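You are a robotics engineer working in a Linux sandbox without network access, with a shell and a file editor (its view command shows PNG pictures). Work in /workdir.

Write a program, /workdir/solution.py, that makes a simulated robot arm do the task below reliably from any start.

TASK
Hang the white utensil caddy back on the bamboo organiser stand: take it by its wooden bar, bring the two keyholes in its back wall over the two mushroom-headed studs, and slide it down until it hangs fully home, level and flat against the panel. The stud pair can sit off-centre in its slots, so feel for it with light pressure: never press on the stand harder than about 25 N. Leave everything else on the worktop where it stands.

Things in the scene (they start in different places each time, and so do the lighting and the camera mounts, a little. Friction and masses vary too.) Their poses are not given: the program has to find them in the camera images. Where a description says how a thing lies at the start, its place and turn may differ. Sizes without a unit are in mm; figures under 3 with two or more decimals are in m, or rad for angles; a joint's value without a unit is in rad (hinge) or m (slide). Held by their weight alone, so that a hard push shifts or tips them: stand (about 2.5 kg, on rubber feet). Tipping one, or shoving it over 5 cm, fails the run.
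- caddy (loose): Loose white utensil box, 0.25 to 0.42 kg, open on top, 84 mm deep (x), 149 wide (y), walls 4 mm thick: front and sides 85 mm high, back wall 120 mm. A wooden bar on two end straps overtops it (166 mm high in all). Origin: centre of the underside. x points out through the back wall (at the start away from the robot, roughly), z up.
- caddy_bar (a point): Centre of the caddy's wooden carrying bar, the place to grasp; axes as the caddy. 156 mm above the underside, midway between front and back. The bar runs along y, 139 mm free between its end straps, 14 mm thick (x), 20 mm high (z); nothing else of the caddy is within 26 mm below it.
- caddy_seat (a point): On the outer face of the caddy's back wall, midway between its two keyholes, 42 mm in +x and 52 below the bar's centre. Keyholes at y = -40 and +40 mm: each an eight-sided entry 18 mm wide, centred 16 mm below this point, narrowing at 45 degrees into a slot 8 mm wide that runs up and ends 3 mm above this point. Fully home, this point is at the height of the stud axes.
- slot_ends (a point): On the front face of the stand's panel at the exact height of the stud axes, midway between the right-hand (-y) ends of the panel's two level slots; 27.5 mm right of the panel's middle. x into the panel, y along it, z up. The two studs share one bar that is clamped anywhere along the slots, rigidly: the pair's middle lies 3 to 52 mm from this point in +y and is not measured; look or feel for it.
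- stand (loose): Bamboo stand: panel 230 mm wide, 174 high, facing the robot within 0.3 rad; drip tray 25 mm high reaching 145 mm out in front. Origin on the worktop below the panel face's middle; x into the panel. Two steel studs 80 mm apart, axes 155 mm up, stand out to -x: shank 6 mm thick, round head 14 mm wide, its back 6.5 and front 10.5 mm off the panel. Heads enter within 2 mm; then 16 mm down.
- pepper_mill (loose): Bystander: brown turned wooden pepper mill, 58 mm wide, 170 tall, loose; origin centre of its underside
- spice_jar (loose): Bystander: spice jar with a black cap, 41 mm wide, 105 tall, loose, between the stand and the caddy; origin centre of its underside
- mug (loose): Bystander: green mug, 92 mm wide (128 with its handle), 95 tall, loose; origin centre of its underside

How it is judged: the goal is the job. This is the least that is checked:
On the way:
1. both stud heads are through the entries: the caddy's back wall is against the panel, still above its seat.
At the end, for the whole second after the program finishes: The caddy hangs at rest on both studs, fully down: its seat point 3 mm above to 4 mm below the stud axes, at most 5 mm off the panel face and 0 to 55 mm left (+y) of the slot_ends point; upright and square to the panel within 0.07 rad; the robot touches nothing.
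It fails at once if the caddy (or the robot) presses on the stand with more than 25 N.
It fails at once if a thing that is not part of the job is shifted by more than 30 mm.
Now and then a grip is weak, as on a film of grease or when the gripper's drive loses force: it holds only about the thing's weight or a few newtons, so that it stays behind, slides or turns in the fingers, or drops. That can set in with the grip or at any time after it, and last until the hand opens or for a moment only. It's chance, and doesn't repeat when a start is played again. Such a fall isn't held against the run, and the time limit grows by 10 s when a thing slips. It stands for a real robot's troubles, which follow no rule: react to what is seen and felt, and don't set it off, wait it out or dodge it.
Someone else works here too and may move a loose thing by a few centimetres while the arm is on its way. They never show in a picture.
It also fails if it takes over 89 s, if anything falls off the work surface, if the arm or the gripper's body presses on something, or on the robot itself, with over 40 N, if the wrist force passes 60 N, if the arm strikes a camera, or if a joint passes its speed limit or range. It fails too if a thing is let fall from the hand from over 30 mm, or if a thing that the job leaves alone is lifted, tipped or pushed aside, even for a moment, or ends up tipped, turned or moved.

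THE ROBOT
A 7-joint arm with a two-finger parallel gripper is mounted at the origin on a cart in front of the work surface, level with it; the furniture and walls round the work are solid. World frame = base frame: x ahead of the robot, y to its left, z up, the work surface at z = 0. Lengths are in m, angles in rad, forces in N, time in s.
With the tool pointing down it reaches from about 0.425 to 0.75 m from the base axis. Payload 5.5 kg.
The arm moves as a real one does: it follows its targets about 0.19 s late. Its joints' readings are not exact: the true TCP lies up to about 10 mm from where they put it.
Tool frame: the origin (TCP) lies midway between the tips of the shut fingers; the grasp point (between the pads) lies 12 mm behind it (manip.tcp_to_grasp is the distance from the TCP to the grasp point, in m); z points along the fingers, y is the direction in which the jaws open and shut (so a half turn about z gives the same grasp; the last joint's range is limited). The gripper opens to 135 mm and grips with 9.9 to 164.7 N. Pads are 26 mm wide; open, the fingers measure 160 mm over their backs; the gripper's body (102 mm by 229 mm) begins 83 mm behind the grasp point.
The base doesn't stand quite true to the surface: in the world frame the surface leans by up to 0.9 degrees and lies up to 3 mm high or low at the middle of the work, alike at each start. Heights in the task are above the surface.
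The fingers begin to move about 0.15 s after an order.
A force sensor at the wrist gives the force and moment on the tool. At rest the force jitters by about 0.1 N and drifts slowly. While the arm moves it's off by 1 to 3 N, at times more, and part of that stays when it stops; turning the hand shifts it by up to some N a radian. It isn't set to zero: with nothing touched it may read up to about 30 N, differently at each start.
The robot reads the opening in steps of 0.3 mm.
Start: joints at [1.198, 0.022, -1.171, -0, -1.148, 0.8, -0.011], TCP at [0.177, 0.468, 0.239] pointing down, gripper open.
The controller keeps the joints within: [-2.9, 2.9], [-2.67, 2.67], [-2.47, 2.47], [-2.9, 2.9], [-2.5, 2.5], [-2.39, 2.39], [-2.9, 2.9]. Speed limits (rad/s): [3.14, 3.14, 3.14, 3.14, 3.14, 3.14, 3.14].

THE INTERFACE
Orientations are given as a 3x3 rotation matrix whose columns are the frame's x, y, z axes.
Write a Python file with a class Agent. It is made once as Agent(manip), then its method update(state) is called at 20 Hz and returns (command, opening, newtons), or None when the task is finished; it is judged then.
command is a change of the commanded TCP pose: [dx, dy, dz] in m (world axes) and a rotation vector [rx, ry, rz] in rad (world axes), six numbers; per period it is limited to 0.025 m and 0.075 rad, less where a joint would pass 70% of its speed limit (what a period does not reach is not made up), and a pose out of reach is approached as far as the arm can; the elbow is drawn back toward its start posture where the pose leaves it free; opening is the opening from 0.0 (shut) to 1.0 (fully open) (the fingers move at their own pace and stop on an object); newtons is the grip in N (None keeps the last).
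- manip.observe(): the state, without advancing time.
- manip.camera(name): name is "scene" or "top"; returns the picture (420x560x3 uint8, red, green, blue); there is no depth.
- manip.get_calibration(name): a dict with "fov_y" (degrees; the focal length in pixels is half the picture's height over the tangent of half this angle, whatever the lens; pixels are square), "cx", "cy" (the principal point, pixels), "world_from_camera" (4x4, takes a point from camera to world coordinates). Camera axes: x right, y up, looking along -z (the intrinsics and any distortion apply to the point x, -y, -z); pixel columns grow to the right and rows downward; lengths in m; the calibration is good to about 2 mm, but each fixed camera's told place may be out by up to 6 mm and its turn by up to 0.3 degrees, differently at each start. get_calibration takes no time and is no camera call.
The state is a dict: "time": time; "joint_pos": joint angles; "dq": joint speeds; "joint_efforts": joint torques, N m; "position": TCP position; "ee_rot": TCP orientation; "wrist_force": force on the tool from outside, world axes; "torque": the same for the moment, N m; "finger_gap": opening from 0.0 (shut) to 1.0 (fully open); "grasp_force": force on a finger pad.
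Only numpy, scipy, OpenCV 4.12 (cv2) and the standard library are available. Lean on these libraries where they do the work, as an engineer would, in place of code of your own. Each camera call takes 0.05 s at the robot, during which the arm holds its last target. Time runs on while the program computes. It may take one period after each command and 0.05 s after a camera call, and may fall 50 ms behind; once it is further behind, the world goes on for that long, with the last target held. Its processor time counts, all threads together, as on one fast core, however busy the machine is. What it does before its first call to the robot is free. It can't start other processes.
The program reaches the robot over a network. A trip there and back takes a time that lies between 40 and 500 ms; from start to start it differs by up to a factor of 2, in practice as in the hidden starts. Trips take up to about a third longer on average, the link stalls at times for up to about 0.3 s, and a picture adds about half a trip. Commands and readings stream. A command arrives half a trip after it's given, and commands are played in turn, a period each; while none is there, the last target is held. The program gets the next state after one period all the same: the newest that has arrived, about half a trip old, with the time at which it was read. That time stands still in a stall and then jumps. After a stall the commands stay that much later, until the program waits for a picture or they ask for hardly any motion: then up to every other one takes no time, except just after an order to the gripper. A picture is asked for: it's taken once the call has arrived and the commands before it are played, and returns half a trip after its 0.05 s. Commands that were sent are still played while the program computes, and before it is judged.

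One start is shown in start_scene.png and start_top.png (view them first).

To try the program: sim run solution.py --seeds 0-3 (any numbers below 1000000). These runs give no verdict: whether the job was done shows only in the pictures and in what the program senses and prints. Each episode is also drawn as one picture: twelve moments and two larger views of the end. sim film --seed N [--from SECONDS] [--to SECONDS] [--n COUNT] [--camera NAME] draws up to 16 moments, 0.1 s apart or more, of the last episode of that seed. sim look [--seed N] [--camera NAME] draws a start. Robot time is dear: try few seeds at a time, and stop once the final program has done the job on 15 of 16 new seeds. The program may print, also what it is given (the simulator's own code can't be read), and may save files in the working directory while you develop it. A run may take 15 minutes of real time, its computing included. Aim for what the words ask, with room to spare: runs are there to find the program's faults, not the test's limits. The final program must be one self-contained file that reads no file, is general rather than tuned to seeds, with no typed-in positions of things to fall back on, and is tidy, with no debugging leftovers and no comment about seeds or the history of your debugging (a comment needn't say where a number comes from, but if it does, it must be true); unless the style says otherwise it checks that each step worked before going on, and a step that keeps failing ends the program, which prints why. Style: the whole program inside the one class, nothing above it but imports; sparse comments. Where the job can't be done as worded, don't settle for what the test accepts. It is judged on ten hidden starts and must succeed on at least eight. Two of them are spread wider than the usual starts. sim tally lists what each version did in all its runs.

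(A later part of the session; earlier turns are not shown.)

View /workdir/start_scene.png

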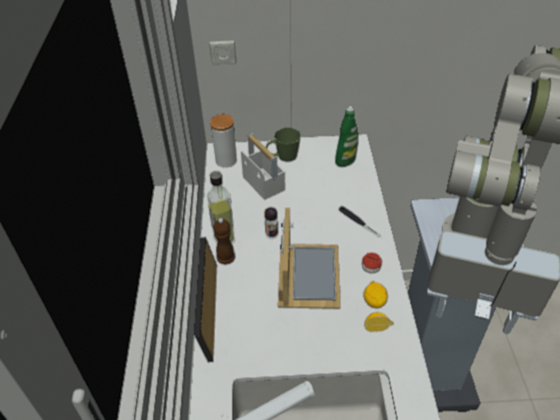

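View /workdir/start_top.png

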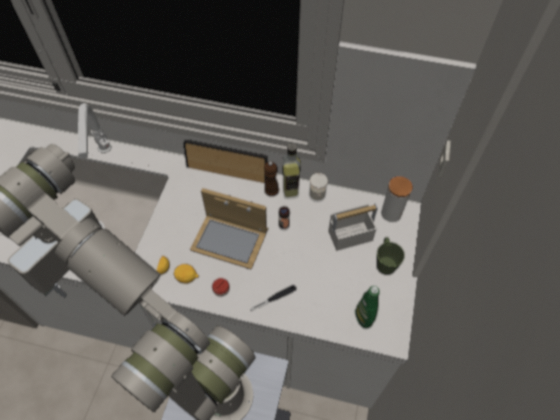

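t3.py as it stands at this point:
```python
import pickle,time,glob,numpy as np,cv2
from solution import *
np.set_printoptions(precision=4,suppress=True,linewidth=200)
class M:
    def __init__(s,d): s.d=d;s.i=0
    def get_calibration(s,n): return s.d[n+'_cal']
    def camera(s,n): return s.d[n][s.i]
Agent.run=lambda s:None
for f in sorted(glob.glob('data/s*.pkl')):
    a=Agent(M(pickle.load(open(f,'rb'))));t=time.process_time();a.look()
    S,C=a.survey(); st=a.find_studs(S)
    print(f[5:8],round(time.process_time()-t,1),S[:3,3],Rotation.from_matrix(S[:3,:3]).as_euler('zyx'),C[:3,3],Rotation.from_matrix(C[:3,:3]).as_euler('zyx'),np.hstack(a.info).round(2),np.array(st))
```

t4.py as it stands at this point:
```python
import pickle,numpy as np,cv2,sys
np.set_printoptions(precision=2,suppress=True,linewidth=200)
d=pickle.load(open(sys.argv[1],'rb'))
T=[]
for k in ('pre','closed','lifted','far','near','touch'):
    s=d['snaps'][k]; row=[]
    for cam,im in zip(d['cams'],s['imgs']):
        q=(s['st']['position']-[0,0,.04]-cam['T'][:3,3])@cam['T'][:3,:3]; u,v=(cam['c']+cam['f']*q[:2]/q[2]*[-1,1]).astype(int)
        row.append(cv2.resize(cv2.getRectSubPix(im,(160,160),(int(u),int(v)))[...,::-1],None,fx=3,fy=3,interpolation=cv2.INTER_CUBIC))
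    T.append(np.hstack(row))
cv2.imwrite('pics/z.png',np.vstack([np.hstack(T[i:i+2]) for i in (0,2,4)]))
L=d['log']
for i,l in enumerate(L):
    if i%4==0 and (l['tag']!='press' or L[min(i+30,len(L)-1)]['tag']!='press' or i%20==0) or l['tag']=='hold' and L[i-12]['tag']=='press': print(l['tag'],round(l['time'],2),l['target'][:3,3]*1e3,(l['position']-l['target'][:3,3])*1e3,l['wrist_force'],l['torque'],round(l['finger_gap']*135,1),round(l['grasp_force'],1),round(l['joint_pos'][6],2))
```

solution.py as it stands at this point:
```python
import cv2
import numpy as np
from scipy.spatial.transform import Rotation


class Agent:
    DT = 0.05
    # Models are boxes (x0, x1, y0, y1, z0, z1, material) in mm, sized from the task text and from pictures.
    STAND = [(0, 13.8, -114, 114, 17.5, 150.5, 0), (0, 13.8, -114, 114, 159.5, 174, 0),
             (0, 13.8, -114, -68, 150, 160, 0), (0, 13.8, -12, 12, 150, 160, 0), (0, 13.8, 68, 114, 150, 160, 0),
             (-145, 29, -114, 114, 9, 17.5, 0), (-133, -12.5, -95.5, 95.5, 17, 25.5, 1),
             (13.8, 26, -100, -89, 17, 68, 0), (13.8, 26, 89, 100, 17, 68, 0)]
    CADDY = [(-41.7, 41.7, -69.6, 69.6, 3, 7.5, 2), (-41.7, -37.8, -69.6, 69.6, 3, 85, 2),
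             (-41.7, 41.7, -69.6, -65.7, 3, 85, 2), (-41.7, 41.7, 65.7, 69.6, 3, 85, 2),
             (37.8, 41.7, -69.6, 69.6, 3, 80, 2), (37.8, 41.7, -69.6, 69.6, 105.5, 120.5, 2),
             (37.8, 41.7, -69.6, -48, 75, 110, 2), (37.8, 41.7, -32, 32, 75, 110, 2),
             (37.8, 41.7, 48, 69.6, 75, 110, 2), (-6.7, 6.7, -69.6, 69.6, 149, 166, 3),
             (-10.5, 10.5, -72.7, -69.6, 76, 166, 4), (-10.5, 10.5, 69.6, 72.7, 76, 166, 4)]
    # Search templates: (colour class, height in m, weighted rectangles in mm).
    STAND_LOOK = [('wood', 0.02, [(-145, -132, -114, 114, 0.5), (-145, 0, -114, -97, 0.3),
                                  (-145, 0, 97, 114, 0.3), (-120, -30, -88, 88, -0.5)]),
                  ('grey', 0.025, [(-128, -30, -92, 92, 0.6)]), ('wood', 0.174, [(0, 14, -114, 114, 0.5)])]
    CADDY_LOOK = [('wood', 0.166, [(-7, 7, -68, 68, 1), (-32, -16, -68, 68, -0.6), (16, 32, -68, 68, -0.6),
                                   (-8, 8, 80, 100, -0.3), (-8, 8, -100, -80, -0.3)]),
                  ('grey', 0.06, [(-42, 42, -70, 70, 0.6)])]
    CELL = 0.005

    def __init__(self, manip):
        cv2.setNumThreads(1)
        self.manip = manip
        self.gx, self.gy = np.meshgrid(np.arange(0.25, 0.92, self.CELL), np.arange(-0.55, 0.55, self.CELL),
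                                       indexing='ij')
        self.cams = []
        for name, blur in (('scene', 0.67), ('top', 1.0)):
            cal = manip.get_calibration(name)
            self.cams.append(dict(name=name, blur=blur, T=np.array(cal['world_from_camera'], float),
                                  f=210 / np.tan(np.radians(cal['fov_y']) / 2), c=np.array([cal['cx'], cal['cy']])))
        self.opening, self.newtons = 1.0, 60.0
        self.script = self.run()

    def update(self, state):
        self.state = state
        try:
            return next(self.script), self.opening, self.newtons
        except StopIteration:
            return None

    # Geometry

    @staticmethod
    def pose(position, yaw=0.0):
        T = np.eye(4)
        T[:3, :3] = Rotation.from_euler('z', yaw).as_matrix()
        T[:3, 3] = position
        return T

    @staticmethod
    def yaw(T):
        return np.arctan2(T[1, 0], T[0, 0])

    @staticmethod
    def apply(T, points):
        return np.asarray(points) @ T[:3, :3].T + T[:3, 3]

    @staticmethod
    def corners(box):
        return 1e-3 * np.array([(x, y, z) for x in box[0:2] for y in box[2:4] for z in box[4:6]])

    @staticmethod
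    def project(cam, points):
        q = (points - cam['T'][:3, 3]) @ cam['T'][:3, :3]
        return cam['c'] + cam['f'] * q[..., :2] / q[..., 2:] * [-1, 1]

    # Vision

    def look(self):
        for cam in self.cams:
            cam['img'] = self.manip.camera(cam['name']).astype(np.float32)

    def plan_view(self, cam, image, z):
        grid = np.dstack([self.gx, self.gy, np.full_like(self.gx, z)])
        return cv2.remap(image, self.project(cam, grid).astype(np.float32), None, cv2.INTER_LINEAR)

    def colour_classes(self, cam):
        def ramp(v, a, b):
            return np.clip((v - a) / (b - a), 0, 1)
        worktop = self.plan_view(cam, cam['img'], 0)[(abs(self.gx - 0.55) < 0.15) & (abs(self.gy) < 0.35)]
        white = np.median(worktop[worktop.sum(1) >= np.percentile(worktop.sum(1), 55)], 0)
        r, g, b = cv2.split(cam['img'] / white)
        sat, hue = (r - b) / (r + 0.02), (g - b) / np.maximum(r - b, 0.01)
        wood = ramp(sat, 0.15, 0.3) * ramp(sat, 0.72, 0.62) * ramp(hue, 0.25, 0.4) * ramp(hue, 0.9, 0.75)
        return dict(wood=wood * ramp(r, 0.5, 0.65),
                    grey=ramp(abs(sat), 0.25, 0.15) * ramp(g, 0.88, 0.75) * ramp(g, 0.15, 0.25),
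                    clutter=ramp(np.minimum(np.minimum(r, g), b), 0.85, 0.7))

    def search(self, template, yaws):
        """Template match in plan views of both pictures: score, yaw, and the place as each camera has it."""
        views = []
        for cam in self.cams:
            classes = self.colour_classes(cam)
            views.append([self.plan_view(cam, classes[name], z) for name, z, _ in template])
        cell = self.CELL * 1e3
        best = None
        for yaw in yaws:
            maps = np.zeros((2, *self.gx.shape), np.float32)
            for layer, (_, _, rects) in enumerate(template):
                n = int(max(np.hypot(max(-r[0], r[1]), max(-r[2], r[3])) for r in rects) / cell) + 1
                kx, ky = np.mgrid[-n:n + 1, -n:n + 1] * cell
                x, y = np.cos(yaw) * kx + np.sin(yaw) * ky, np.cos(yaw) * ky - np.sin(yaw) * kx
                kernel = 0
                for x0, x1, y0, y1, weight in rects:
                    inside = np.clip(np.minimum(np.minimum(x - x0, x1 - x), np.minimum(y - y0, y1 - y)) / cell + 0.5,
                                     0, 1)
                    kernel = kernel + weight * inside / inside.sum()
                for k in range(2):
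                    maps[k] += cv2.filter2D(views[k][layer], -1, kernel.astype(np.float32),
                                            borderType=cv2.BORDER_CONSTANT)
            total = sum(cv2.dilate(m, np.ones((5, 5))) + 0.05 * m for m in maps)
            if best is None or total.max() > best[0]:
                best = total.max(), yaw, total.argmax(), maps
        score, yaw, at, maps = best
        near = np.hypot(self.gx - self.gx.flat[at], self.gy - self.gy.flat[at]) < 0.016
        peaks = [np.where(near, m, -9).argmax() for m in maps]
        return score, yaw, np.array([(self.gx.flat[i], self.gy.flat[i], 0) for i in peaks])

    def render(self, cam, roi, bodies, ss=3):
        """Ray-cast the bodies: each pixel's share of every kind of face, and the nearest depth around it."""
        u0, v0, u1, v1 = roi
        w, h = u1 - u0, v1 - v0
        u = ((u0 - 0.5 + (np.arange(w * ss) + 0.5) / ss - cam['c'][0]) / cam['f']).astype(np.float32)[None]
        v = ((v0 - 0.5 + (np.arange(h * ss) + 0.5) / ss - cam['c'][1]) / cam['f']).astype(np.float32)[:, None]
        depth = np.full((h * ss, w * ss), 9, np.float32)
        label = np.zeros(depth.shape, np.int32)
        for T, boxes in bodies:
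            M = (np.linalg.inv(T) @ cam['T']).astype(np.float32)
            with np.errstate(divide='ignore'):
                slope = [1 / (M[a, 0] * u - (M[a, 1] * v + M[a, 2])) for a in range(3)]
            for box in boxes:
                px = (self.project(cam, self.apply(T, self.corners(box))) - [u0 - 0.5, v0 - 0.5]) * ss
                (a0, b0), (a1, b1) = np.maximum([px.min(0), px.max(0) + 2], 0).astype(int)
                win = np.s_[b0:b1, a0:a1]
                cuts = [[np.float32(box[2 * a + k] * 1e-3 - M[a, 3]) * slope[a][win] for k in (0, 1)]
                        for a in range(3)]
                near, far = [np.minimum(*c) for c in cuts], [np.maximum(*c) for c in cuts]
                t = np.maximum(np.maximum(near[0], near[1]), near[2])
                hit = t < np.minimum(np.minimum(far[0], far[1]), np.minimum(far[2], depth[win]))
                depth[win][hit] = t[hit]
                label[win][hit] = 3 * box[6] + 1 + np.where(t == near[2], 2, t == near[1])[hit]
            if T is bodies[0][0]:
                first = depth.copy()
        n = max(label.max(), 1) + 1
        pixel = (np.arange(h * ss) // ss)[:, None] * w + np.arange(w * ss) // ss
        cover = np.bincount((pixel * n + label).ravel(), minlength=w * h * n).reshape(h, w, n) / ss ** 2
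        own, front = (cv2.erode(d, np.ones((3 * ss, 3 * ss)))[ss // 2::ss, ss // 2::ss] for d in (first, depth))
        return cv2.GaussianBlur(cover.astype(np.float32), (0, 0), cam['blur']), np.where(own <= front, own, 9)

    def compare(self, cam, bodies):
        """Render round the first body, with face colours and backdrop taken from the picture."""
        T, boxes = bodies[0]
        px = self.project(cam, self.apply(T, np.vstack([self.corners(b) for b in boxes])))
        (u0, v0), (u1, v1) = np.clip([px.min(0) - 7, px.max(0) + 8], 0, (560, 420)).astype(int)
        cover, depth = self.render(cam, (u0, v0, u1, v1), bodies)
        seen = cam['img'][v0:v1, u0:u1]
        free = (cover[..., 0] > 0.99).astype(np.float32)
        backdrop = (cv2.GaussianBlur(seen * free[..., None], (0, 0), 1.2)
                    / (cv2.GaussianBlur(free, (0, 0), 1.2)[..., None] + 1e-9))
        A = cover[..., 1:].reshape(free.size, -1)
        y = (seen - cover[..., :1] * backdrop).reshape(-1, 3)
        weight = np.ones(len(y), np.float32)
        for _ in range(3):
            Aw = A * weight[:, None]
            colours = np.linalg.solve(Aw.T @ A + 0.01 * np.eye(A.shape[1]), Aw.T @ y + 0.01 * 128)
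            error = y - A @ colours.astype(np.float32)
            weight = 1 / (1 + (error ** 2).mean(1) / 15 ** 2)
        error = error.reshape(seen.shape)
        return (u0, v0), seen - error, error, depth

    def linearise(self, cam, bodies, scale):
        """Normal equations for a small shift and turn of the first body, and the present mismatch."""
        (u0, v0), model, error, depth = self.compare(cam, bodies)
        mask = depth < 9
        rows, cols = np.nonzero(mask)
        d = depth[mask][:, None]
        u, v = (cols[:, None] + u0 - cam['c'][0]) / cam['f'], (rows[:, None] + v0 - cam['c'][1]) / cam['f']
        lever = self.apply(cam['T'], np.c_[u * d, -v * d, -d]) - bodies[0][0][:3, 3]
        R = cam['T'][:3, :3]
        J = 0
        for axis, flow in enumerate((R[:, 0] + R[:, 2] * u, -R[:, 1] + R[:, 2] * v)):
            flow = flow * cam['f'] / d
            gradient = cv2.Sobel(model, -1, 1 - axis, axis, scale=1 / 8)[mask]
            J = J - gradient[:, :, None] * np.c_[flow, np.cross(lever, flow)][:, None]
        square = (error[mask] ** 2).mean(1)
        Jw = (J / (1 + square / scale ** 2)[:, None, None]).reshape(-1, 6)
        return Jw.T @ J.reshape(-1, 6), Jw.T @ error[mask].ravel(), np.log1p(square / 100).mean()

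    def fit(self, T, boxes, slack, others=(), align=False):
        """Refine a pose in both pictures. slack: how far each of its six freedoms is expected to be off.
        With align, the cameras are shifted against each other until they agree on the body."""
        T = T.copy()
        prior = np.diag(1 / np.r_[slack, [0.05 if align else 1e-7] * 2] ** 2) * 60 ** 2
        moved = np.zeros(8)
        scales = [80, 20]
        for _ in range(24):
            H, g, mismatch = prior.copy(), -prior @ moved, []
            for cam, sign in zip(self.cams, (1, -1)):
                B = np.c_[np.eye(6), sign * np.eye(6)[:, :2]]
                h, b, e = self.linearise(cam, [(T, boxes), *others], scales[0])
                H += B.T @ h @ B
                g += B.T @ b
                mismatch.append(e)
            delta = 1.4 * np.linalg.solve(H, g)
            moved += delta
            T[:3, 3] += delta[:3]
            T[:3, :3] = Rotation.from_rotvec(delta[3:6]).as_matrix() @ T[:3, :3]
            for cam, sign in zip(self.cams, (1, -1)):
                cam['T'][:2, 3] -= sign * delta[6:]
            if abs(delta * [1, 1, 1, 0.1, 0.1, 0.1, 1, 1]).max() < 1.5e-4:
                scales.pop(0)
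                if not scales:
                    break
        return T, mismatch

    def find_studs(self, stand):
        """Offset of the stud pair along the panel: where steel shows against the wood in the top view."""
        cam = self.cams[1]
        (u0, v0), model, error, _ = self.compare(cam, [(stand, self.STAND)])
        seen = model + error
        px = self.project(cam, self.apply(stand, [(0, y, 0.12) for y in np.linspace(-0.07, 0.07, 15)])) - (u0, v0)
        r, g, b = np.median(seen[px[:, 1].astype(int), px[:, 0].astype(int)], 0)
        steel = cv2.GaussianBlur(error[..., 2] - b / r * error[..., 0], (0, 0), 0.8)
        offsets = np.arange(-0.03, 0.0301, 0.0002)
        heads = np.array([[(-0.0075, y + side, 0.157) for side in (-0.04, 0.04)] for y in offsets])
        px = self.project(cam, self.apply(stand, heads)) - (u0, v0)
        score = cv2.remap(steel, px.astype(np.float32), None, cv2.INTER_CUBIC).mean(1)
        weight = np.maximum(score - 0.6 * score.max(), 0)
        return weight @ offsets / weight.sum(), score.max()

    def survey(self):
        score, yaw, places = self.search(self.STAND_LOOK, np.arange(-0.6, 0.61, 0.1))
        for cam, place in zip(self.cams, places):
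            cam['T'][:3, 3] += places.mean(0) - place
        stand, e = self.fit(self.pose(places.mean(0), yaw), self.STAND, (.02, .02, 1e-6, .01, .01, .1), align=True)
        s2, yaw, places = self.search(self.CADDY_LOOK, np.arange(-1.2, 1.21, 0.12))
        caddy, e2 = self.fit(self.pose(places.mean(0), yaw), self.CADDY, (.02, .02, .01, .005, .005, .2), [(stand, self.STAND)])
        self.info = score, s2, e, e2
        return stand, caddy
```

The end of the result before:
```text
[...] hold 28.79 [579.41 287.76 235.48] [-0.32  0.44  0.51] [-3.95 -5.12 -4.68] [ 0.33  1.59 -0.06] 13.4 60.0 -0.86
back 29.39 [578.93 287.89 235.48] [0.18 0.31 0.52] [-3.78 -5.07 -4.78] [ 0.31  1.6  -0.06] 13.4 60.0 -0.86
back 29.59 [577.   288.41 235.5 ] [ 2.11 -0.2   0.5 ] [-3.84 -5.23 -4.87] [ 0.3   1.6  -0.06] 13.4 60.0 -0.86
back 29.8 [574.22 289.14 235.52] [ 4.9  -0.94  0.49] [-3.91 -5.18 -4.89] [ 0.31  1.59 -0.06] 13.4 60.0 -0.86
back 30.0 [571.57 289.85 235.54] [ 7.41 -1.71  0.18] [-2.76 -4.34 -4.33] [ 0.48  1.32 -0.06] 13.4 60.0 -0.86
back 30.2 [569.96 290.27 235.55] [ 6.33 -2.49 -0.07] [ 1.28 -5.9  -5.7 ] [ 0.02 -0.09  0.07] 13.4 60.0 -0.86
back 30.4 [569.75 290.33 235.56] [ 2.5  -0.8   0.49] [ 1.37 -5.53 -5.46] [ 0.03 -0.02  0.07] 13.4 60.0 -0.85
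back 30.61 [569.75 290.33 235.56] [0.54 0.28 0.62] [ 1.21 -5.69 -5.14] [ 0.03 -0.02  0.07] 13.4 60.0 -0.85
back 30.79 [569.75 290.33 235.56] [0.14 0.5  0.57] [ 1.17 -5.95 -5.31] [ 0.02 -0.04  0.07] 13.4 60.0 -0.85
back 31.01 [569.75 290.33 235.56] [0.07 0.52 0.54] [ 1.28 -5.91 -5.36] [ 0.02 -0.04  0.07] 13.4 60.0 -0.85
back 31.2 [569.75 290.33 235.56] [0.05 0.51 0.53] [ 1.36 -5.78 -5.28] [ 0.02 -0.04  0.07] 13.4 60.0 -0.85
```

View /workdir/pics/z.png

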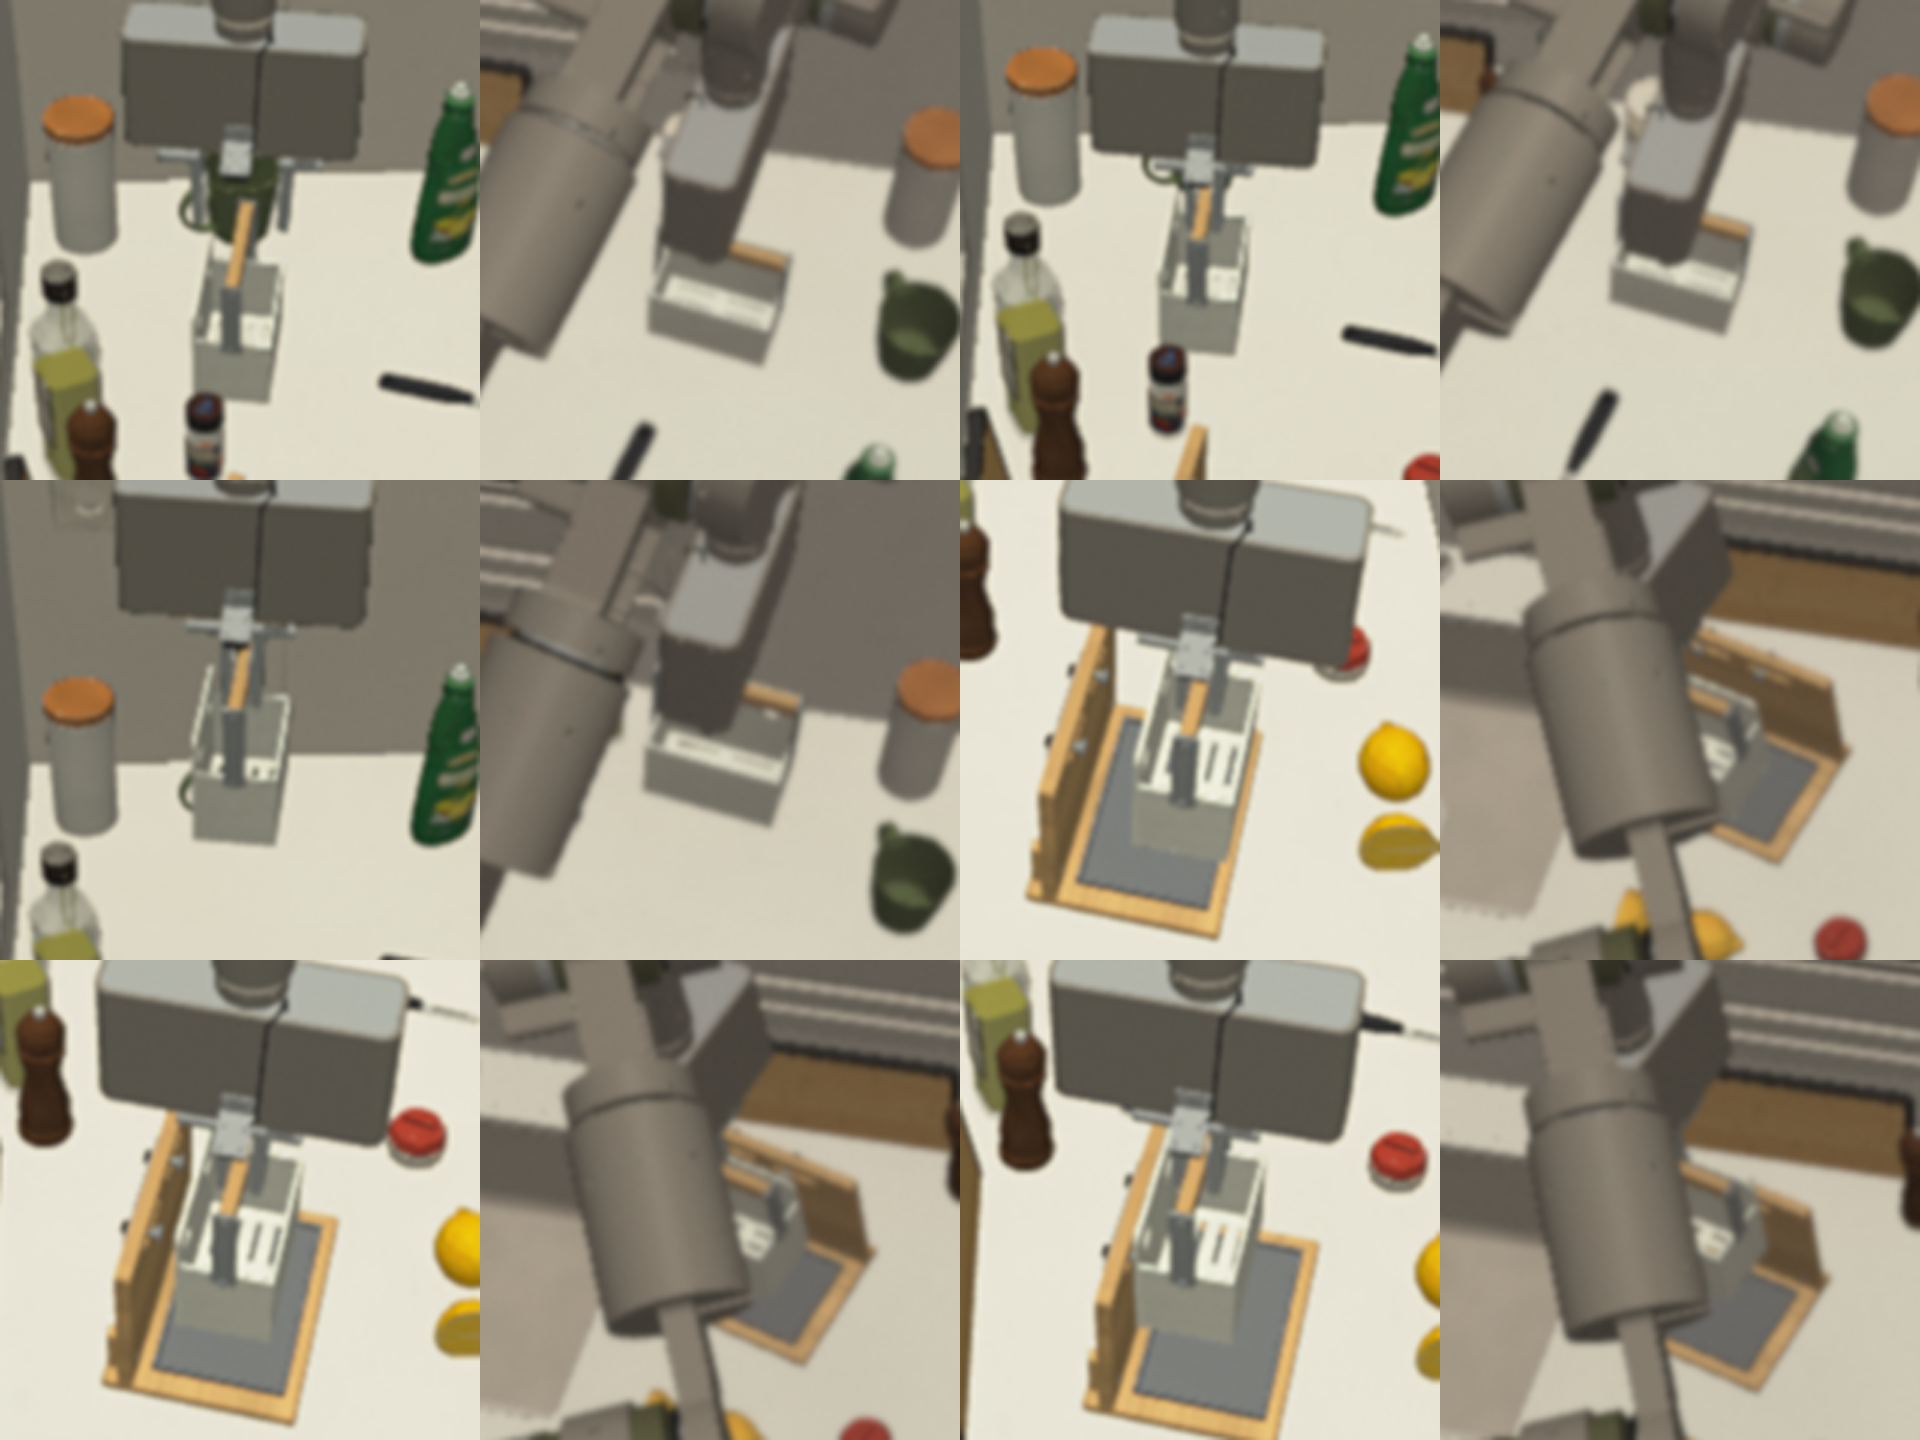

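```bash
cd /workdir; python3 - <<'E'
s=open('solution.py').read()
s=s.replace("""    # Search templates""","""    # What the robot hides: gripper boxes in the tool frame, the forearm in the frame of the first joint.
    GRIPPER = [(-62, 62, -125, 125, -240, -85), (-50, 50, -75, 75, -100, -50), (-20, 20, -28, 28, -60, 5)]
    FOREARM = (0, 450, -62, 62, 640, 850)
    # Search templates""")
s=s.replace("""        for cam in self.cams:
            cam['img'] = self.manip.camera(cam['name']).astype(np.float32)
""","""        for cam in self.cams:
            cam['img'] = self.manip.camera(cam['name']).astype(np.float32)
        self.state = self.manip.observe()
        parts = [self.apply(self.tcp(), self.corners(box)) for box in self.GRIPPER]
        parts.append(self.apply(self.pose(0, self.state['joint_pos'][0]), self.corners(self.FOREARM)))
        for cam in self.cams:
            cam['open'] = np.ones(cam['img'].shape[:2], np.float32)
            for part in parts:
                cv2.fillConvexPoly(cam['open'], cv2.convexHull(self.project(cam, part).astype(np.int32)), 0)
""")
s=s.replace("""        weight = np.ones(len(y), np.float32)
""","""        weight = visible = cam['open'][v0:v1, u0:u1].ravel()
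""").replace("weight = 1 / (1 + (error ** 2)","weight = visible / (1 + (error ** 2)").replace("seen - error, error, depth","seen - error, error, np.where(visible.reshape(depth.shape), depth, 9)")
s=s.replace("np.log1p(square / 100).mean()","np.log1p(square / 100).sum() / max(len(square), 1)")
s=s.replace("    def survey(","""    def height_map(self, stand, caddy):
        \"\"\"Heights of the other things: columns that show clutter in both pictures from the worktop up.\"\"\"
        clutter = [self.colour_classes(cam)['clutter'] for cam in self.cams]

        def filled(z):
            return [self.plan_view(cam, c, z) > 0.5 for cam, c in zip(self.cams, clutter)]
        bare = cv2.morphologyEx(np.uint8(~np.all(filled(0), 0)), cv2.MORPH_OPEN, np.ones((5, 5)))
        _, labels, stats, _ = cv2.connectedComponentsWithStats(bare)
        top = np.uint8(labels == 1 + stats[1:, cv2.CC_STAT_AREA].argmax())
        column = cv2.fillConvexPoly(top, cv2.convexHull(cv2.findNonZero(top)), 1) > 0
        for T, (x0, x1, y) in ((stand, (-0.155, 0.04, 0.125)), (caddy, (-0.055, 0.055, 0.085))):
            local = self.apply(np.linalg.inv(T), np.dstack([self.gx, self.gy, 0 * self.gx]))
            column &= (local[..., 0] < x0) | (local[..., 0] > x1) | (abs(local[..., 1]) > y)
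        heights = np.zeros(self.gx.shape, np.float32)
        for z in np.arange(0.015, 0.26, 0.015):
            column &= np.all(filled(z), 0)
            heights[column] = z
        return cv2.morphologyEx(heights, cv2.MORPH_OPEN, np.ones((3, 3)))

    def survey(""")
open('solution.py','w').write(s)
E
cat > t5.py <<'E'
import pickle,time,glob,numpy as np,cv2
exec(open('solution.py').read()+open('motion.txt').read())
np.set_printoptions(precision=4,suppress=True,linewidth=200)
class M:
    def __init__(s,d): s.d=d;s.i=0
    def get_calibration(s,n): return s.d[n+'_cal']
    def camera(s,n): return s.d[n][s.i]
    def observe(s): return s.d['st']
Agent.run=lambda s:None
def show(a,bodies):
    row=[]
    for cam in a.cams:
        (u,v),m,e,d=a.compare(cam,bodies)
        for im in ((m+e)*np.where(cam['open'][v:v+m.shape[0],u:u+m.shape[1],None],1,[1,.7,.7]),np.where(d[...,None]<9,128+2*e,0)):
            z=np.zeros((100,80,3)); h,w=im.shape[:2]; z[:min(h,100),:min(w,80)]=im[:100,:80]; row.append(z)
    return np.hstack(row)
if __name__=='__main__':
  T=[];H=[]
  for f in sorted(glob.glob('data/s*.pkl')):
    a=Agent(M(pickle.load(open(f,'rb'))));a.look()
    S,C=a.survey()
    if f[6:8] in('04','05','07'): T.append(show(a,[(C,a.CADDY),(S,a.STAND)]))
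    h=a.height_map(S,C); im=cv2.applyColorMap(np.uint8(h*1000),cv2.COLORMAP_JET)
    for P,b in((S,a.STAND[5]),(C,a.CADDY[0])):
        cv2.polylines(im,[cv2.convexHull(((a.apply(P,a.corners(b))[:,:2]-[.25,-.55])/.005)[:,::-1].astype(np.int32))],True,(255,255,255))
    H.append(im[::-1,::-1])
  H.append(H[0]*0)
  cv2.imwrite('pics/h.png',cv2.resize(np.vstack([np.hstack(H[i:i+3]) for i in range(0,15,3)]),None,fx=2,fy=2))
  d=pickle.load(open('data/e625.pkl','rb')); a.cams=d['cams']; S=d['S']
  for k in('pre','lifted','far','near','touch'):
    s=d['snaps'][k]; a.manip=M(dict(scene=s['imgs'][:1],top=s['imgs'][1:],st=s['st'])); a.look()
    G=a.pose(a.tcp()[:3,3]-[0,0,.141],a.yaw(S)) if k not in('pre','lifted') else a.pose(a.tcp()[:3,3]-[0,0,.141 if k!='pre' else .21],a.yaw(d['C']))
    t=time.process_time();C,e=a.fit(G,a.CADDY,(.01,.01,.01,.02,.02,.02),[(S,a.STAND)]);t=time.process_time()-t
    S2,e2=a.fit(S,a.STAND,(.01,.01,.001,.001,.001,.05),[(C,a.CADDY)])
    D=np.linalg.inv(G)@C
    print(k,a.apply(D,[0,0,.156])-[0,0,.156],a.apply(D,[.042,0,.088])-[.042,0,.088],Rotation.from_matrix(D[:3,:3]).as_rotvec(),np.round(e,2),round(t,2),'stand',S2[:3,3]-S[:3,3],np.round(e2,2), 'gap', a.apply(np.linalg.inv(S)@C,[.042,0,.088]))
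    T.append(show(a,[(C,a.CADDY),(S,a.STAND)]))
  cv2.imwrite('pics/z.png',cv2.resize(np.hstack([np.vstack(T[:4]),np.vstack(T[4:])]).clip(0,255).astype(np.uint8)[...,::-1],None,fx=3,fy=3,interpolation=cv2.INTER_NEAREST))
E
export OMP_NUM_THREADS=1 OPENBLAS_NUM_THREADS=1; python3 t5.py
```

View /workdir/pics/z.png

View /workdir/pics/h.png

```text
pre [ 0.0004 -0.0026 -0.0008] [ 0.0001 -0.0019 -0.001 ] [ 0.0126  0.0045 -0.0041] [0.31 0.15] 0.4 stand [ 0.     -0.0001 -0.0002] [0.28 0.19] gap [ 0.1209 -0.4346  0.0878]
lifted [-0.0001 -0.0024 -0.0015] [-0.0007 -0.0012 -0.0019] [0.0132 0.0093 0.008 ] [0.3 0.1] 0.29 stand [ 0.     -0.0001 -0.0002] [0.28 0.19] gap [ 0.1196 -0.4318  0.2873]
far [ 0.0021 -0.0021  0.0019] [ 0.0017 -0.0017  0.0016] [ 0.0061  0.0064 -0.0021] [0.43 0.11] 0.45 stand [-0.     -0.      0.0002] [0.32 0.15] gap [-0.0577  0.0071  0.1575]
near [ 0.0014 -0.0021  0.0028] [ 0.0008 -0.0012  0.0025] [0.0115 0.008  0.0035] [0.46 0.11] 0.47 stand [-0.0001 -0.      0.0002] [0.31 0.14] gap [-0.0281  0.008   0.1585]
touch [ 0.0013 -0.0023  0.0015] [-0.0003 -0.0016  0.0005] [0.0085 0.0236 0.0017] [0.41 0.08] 0.47 stand [-0.     -0.0001  0.0001] [0.29 0.13] gap [-0.0096  0.0076  0.1833]
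```

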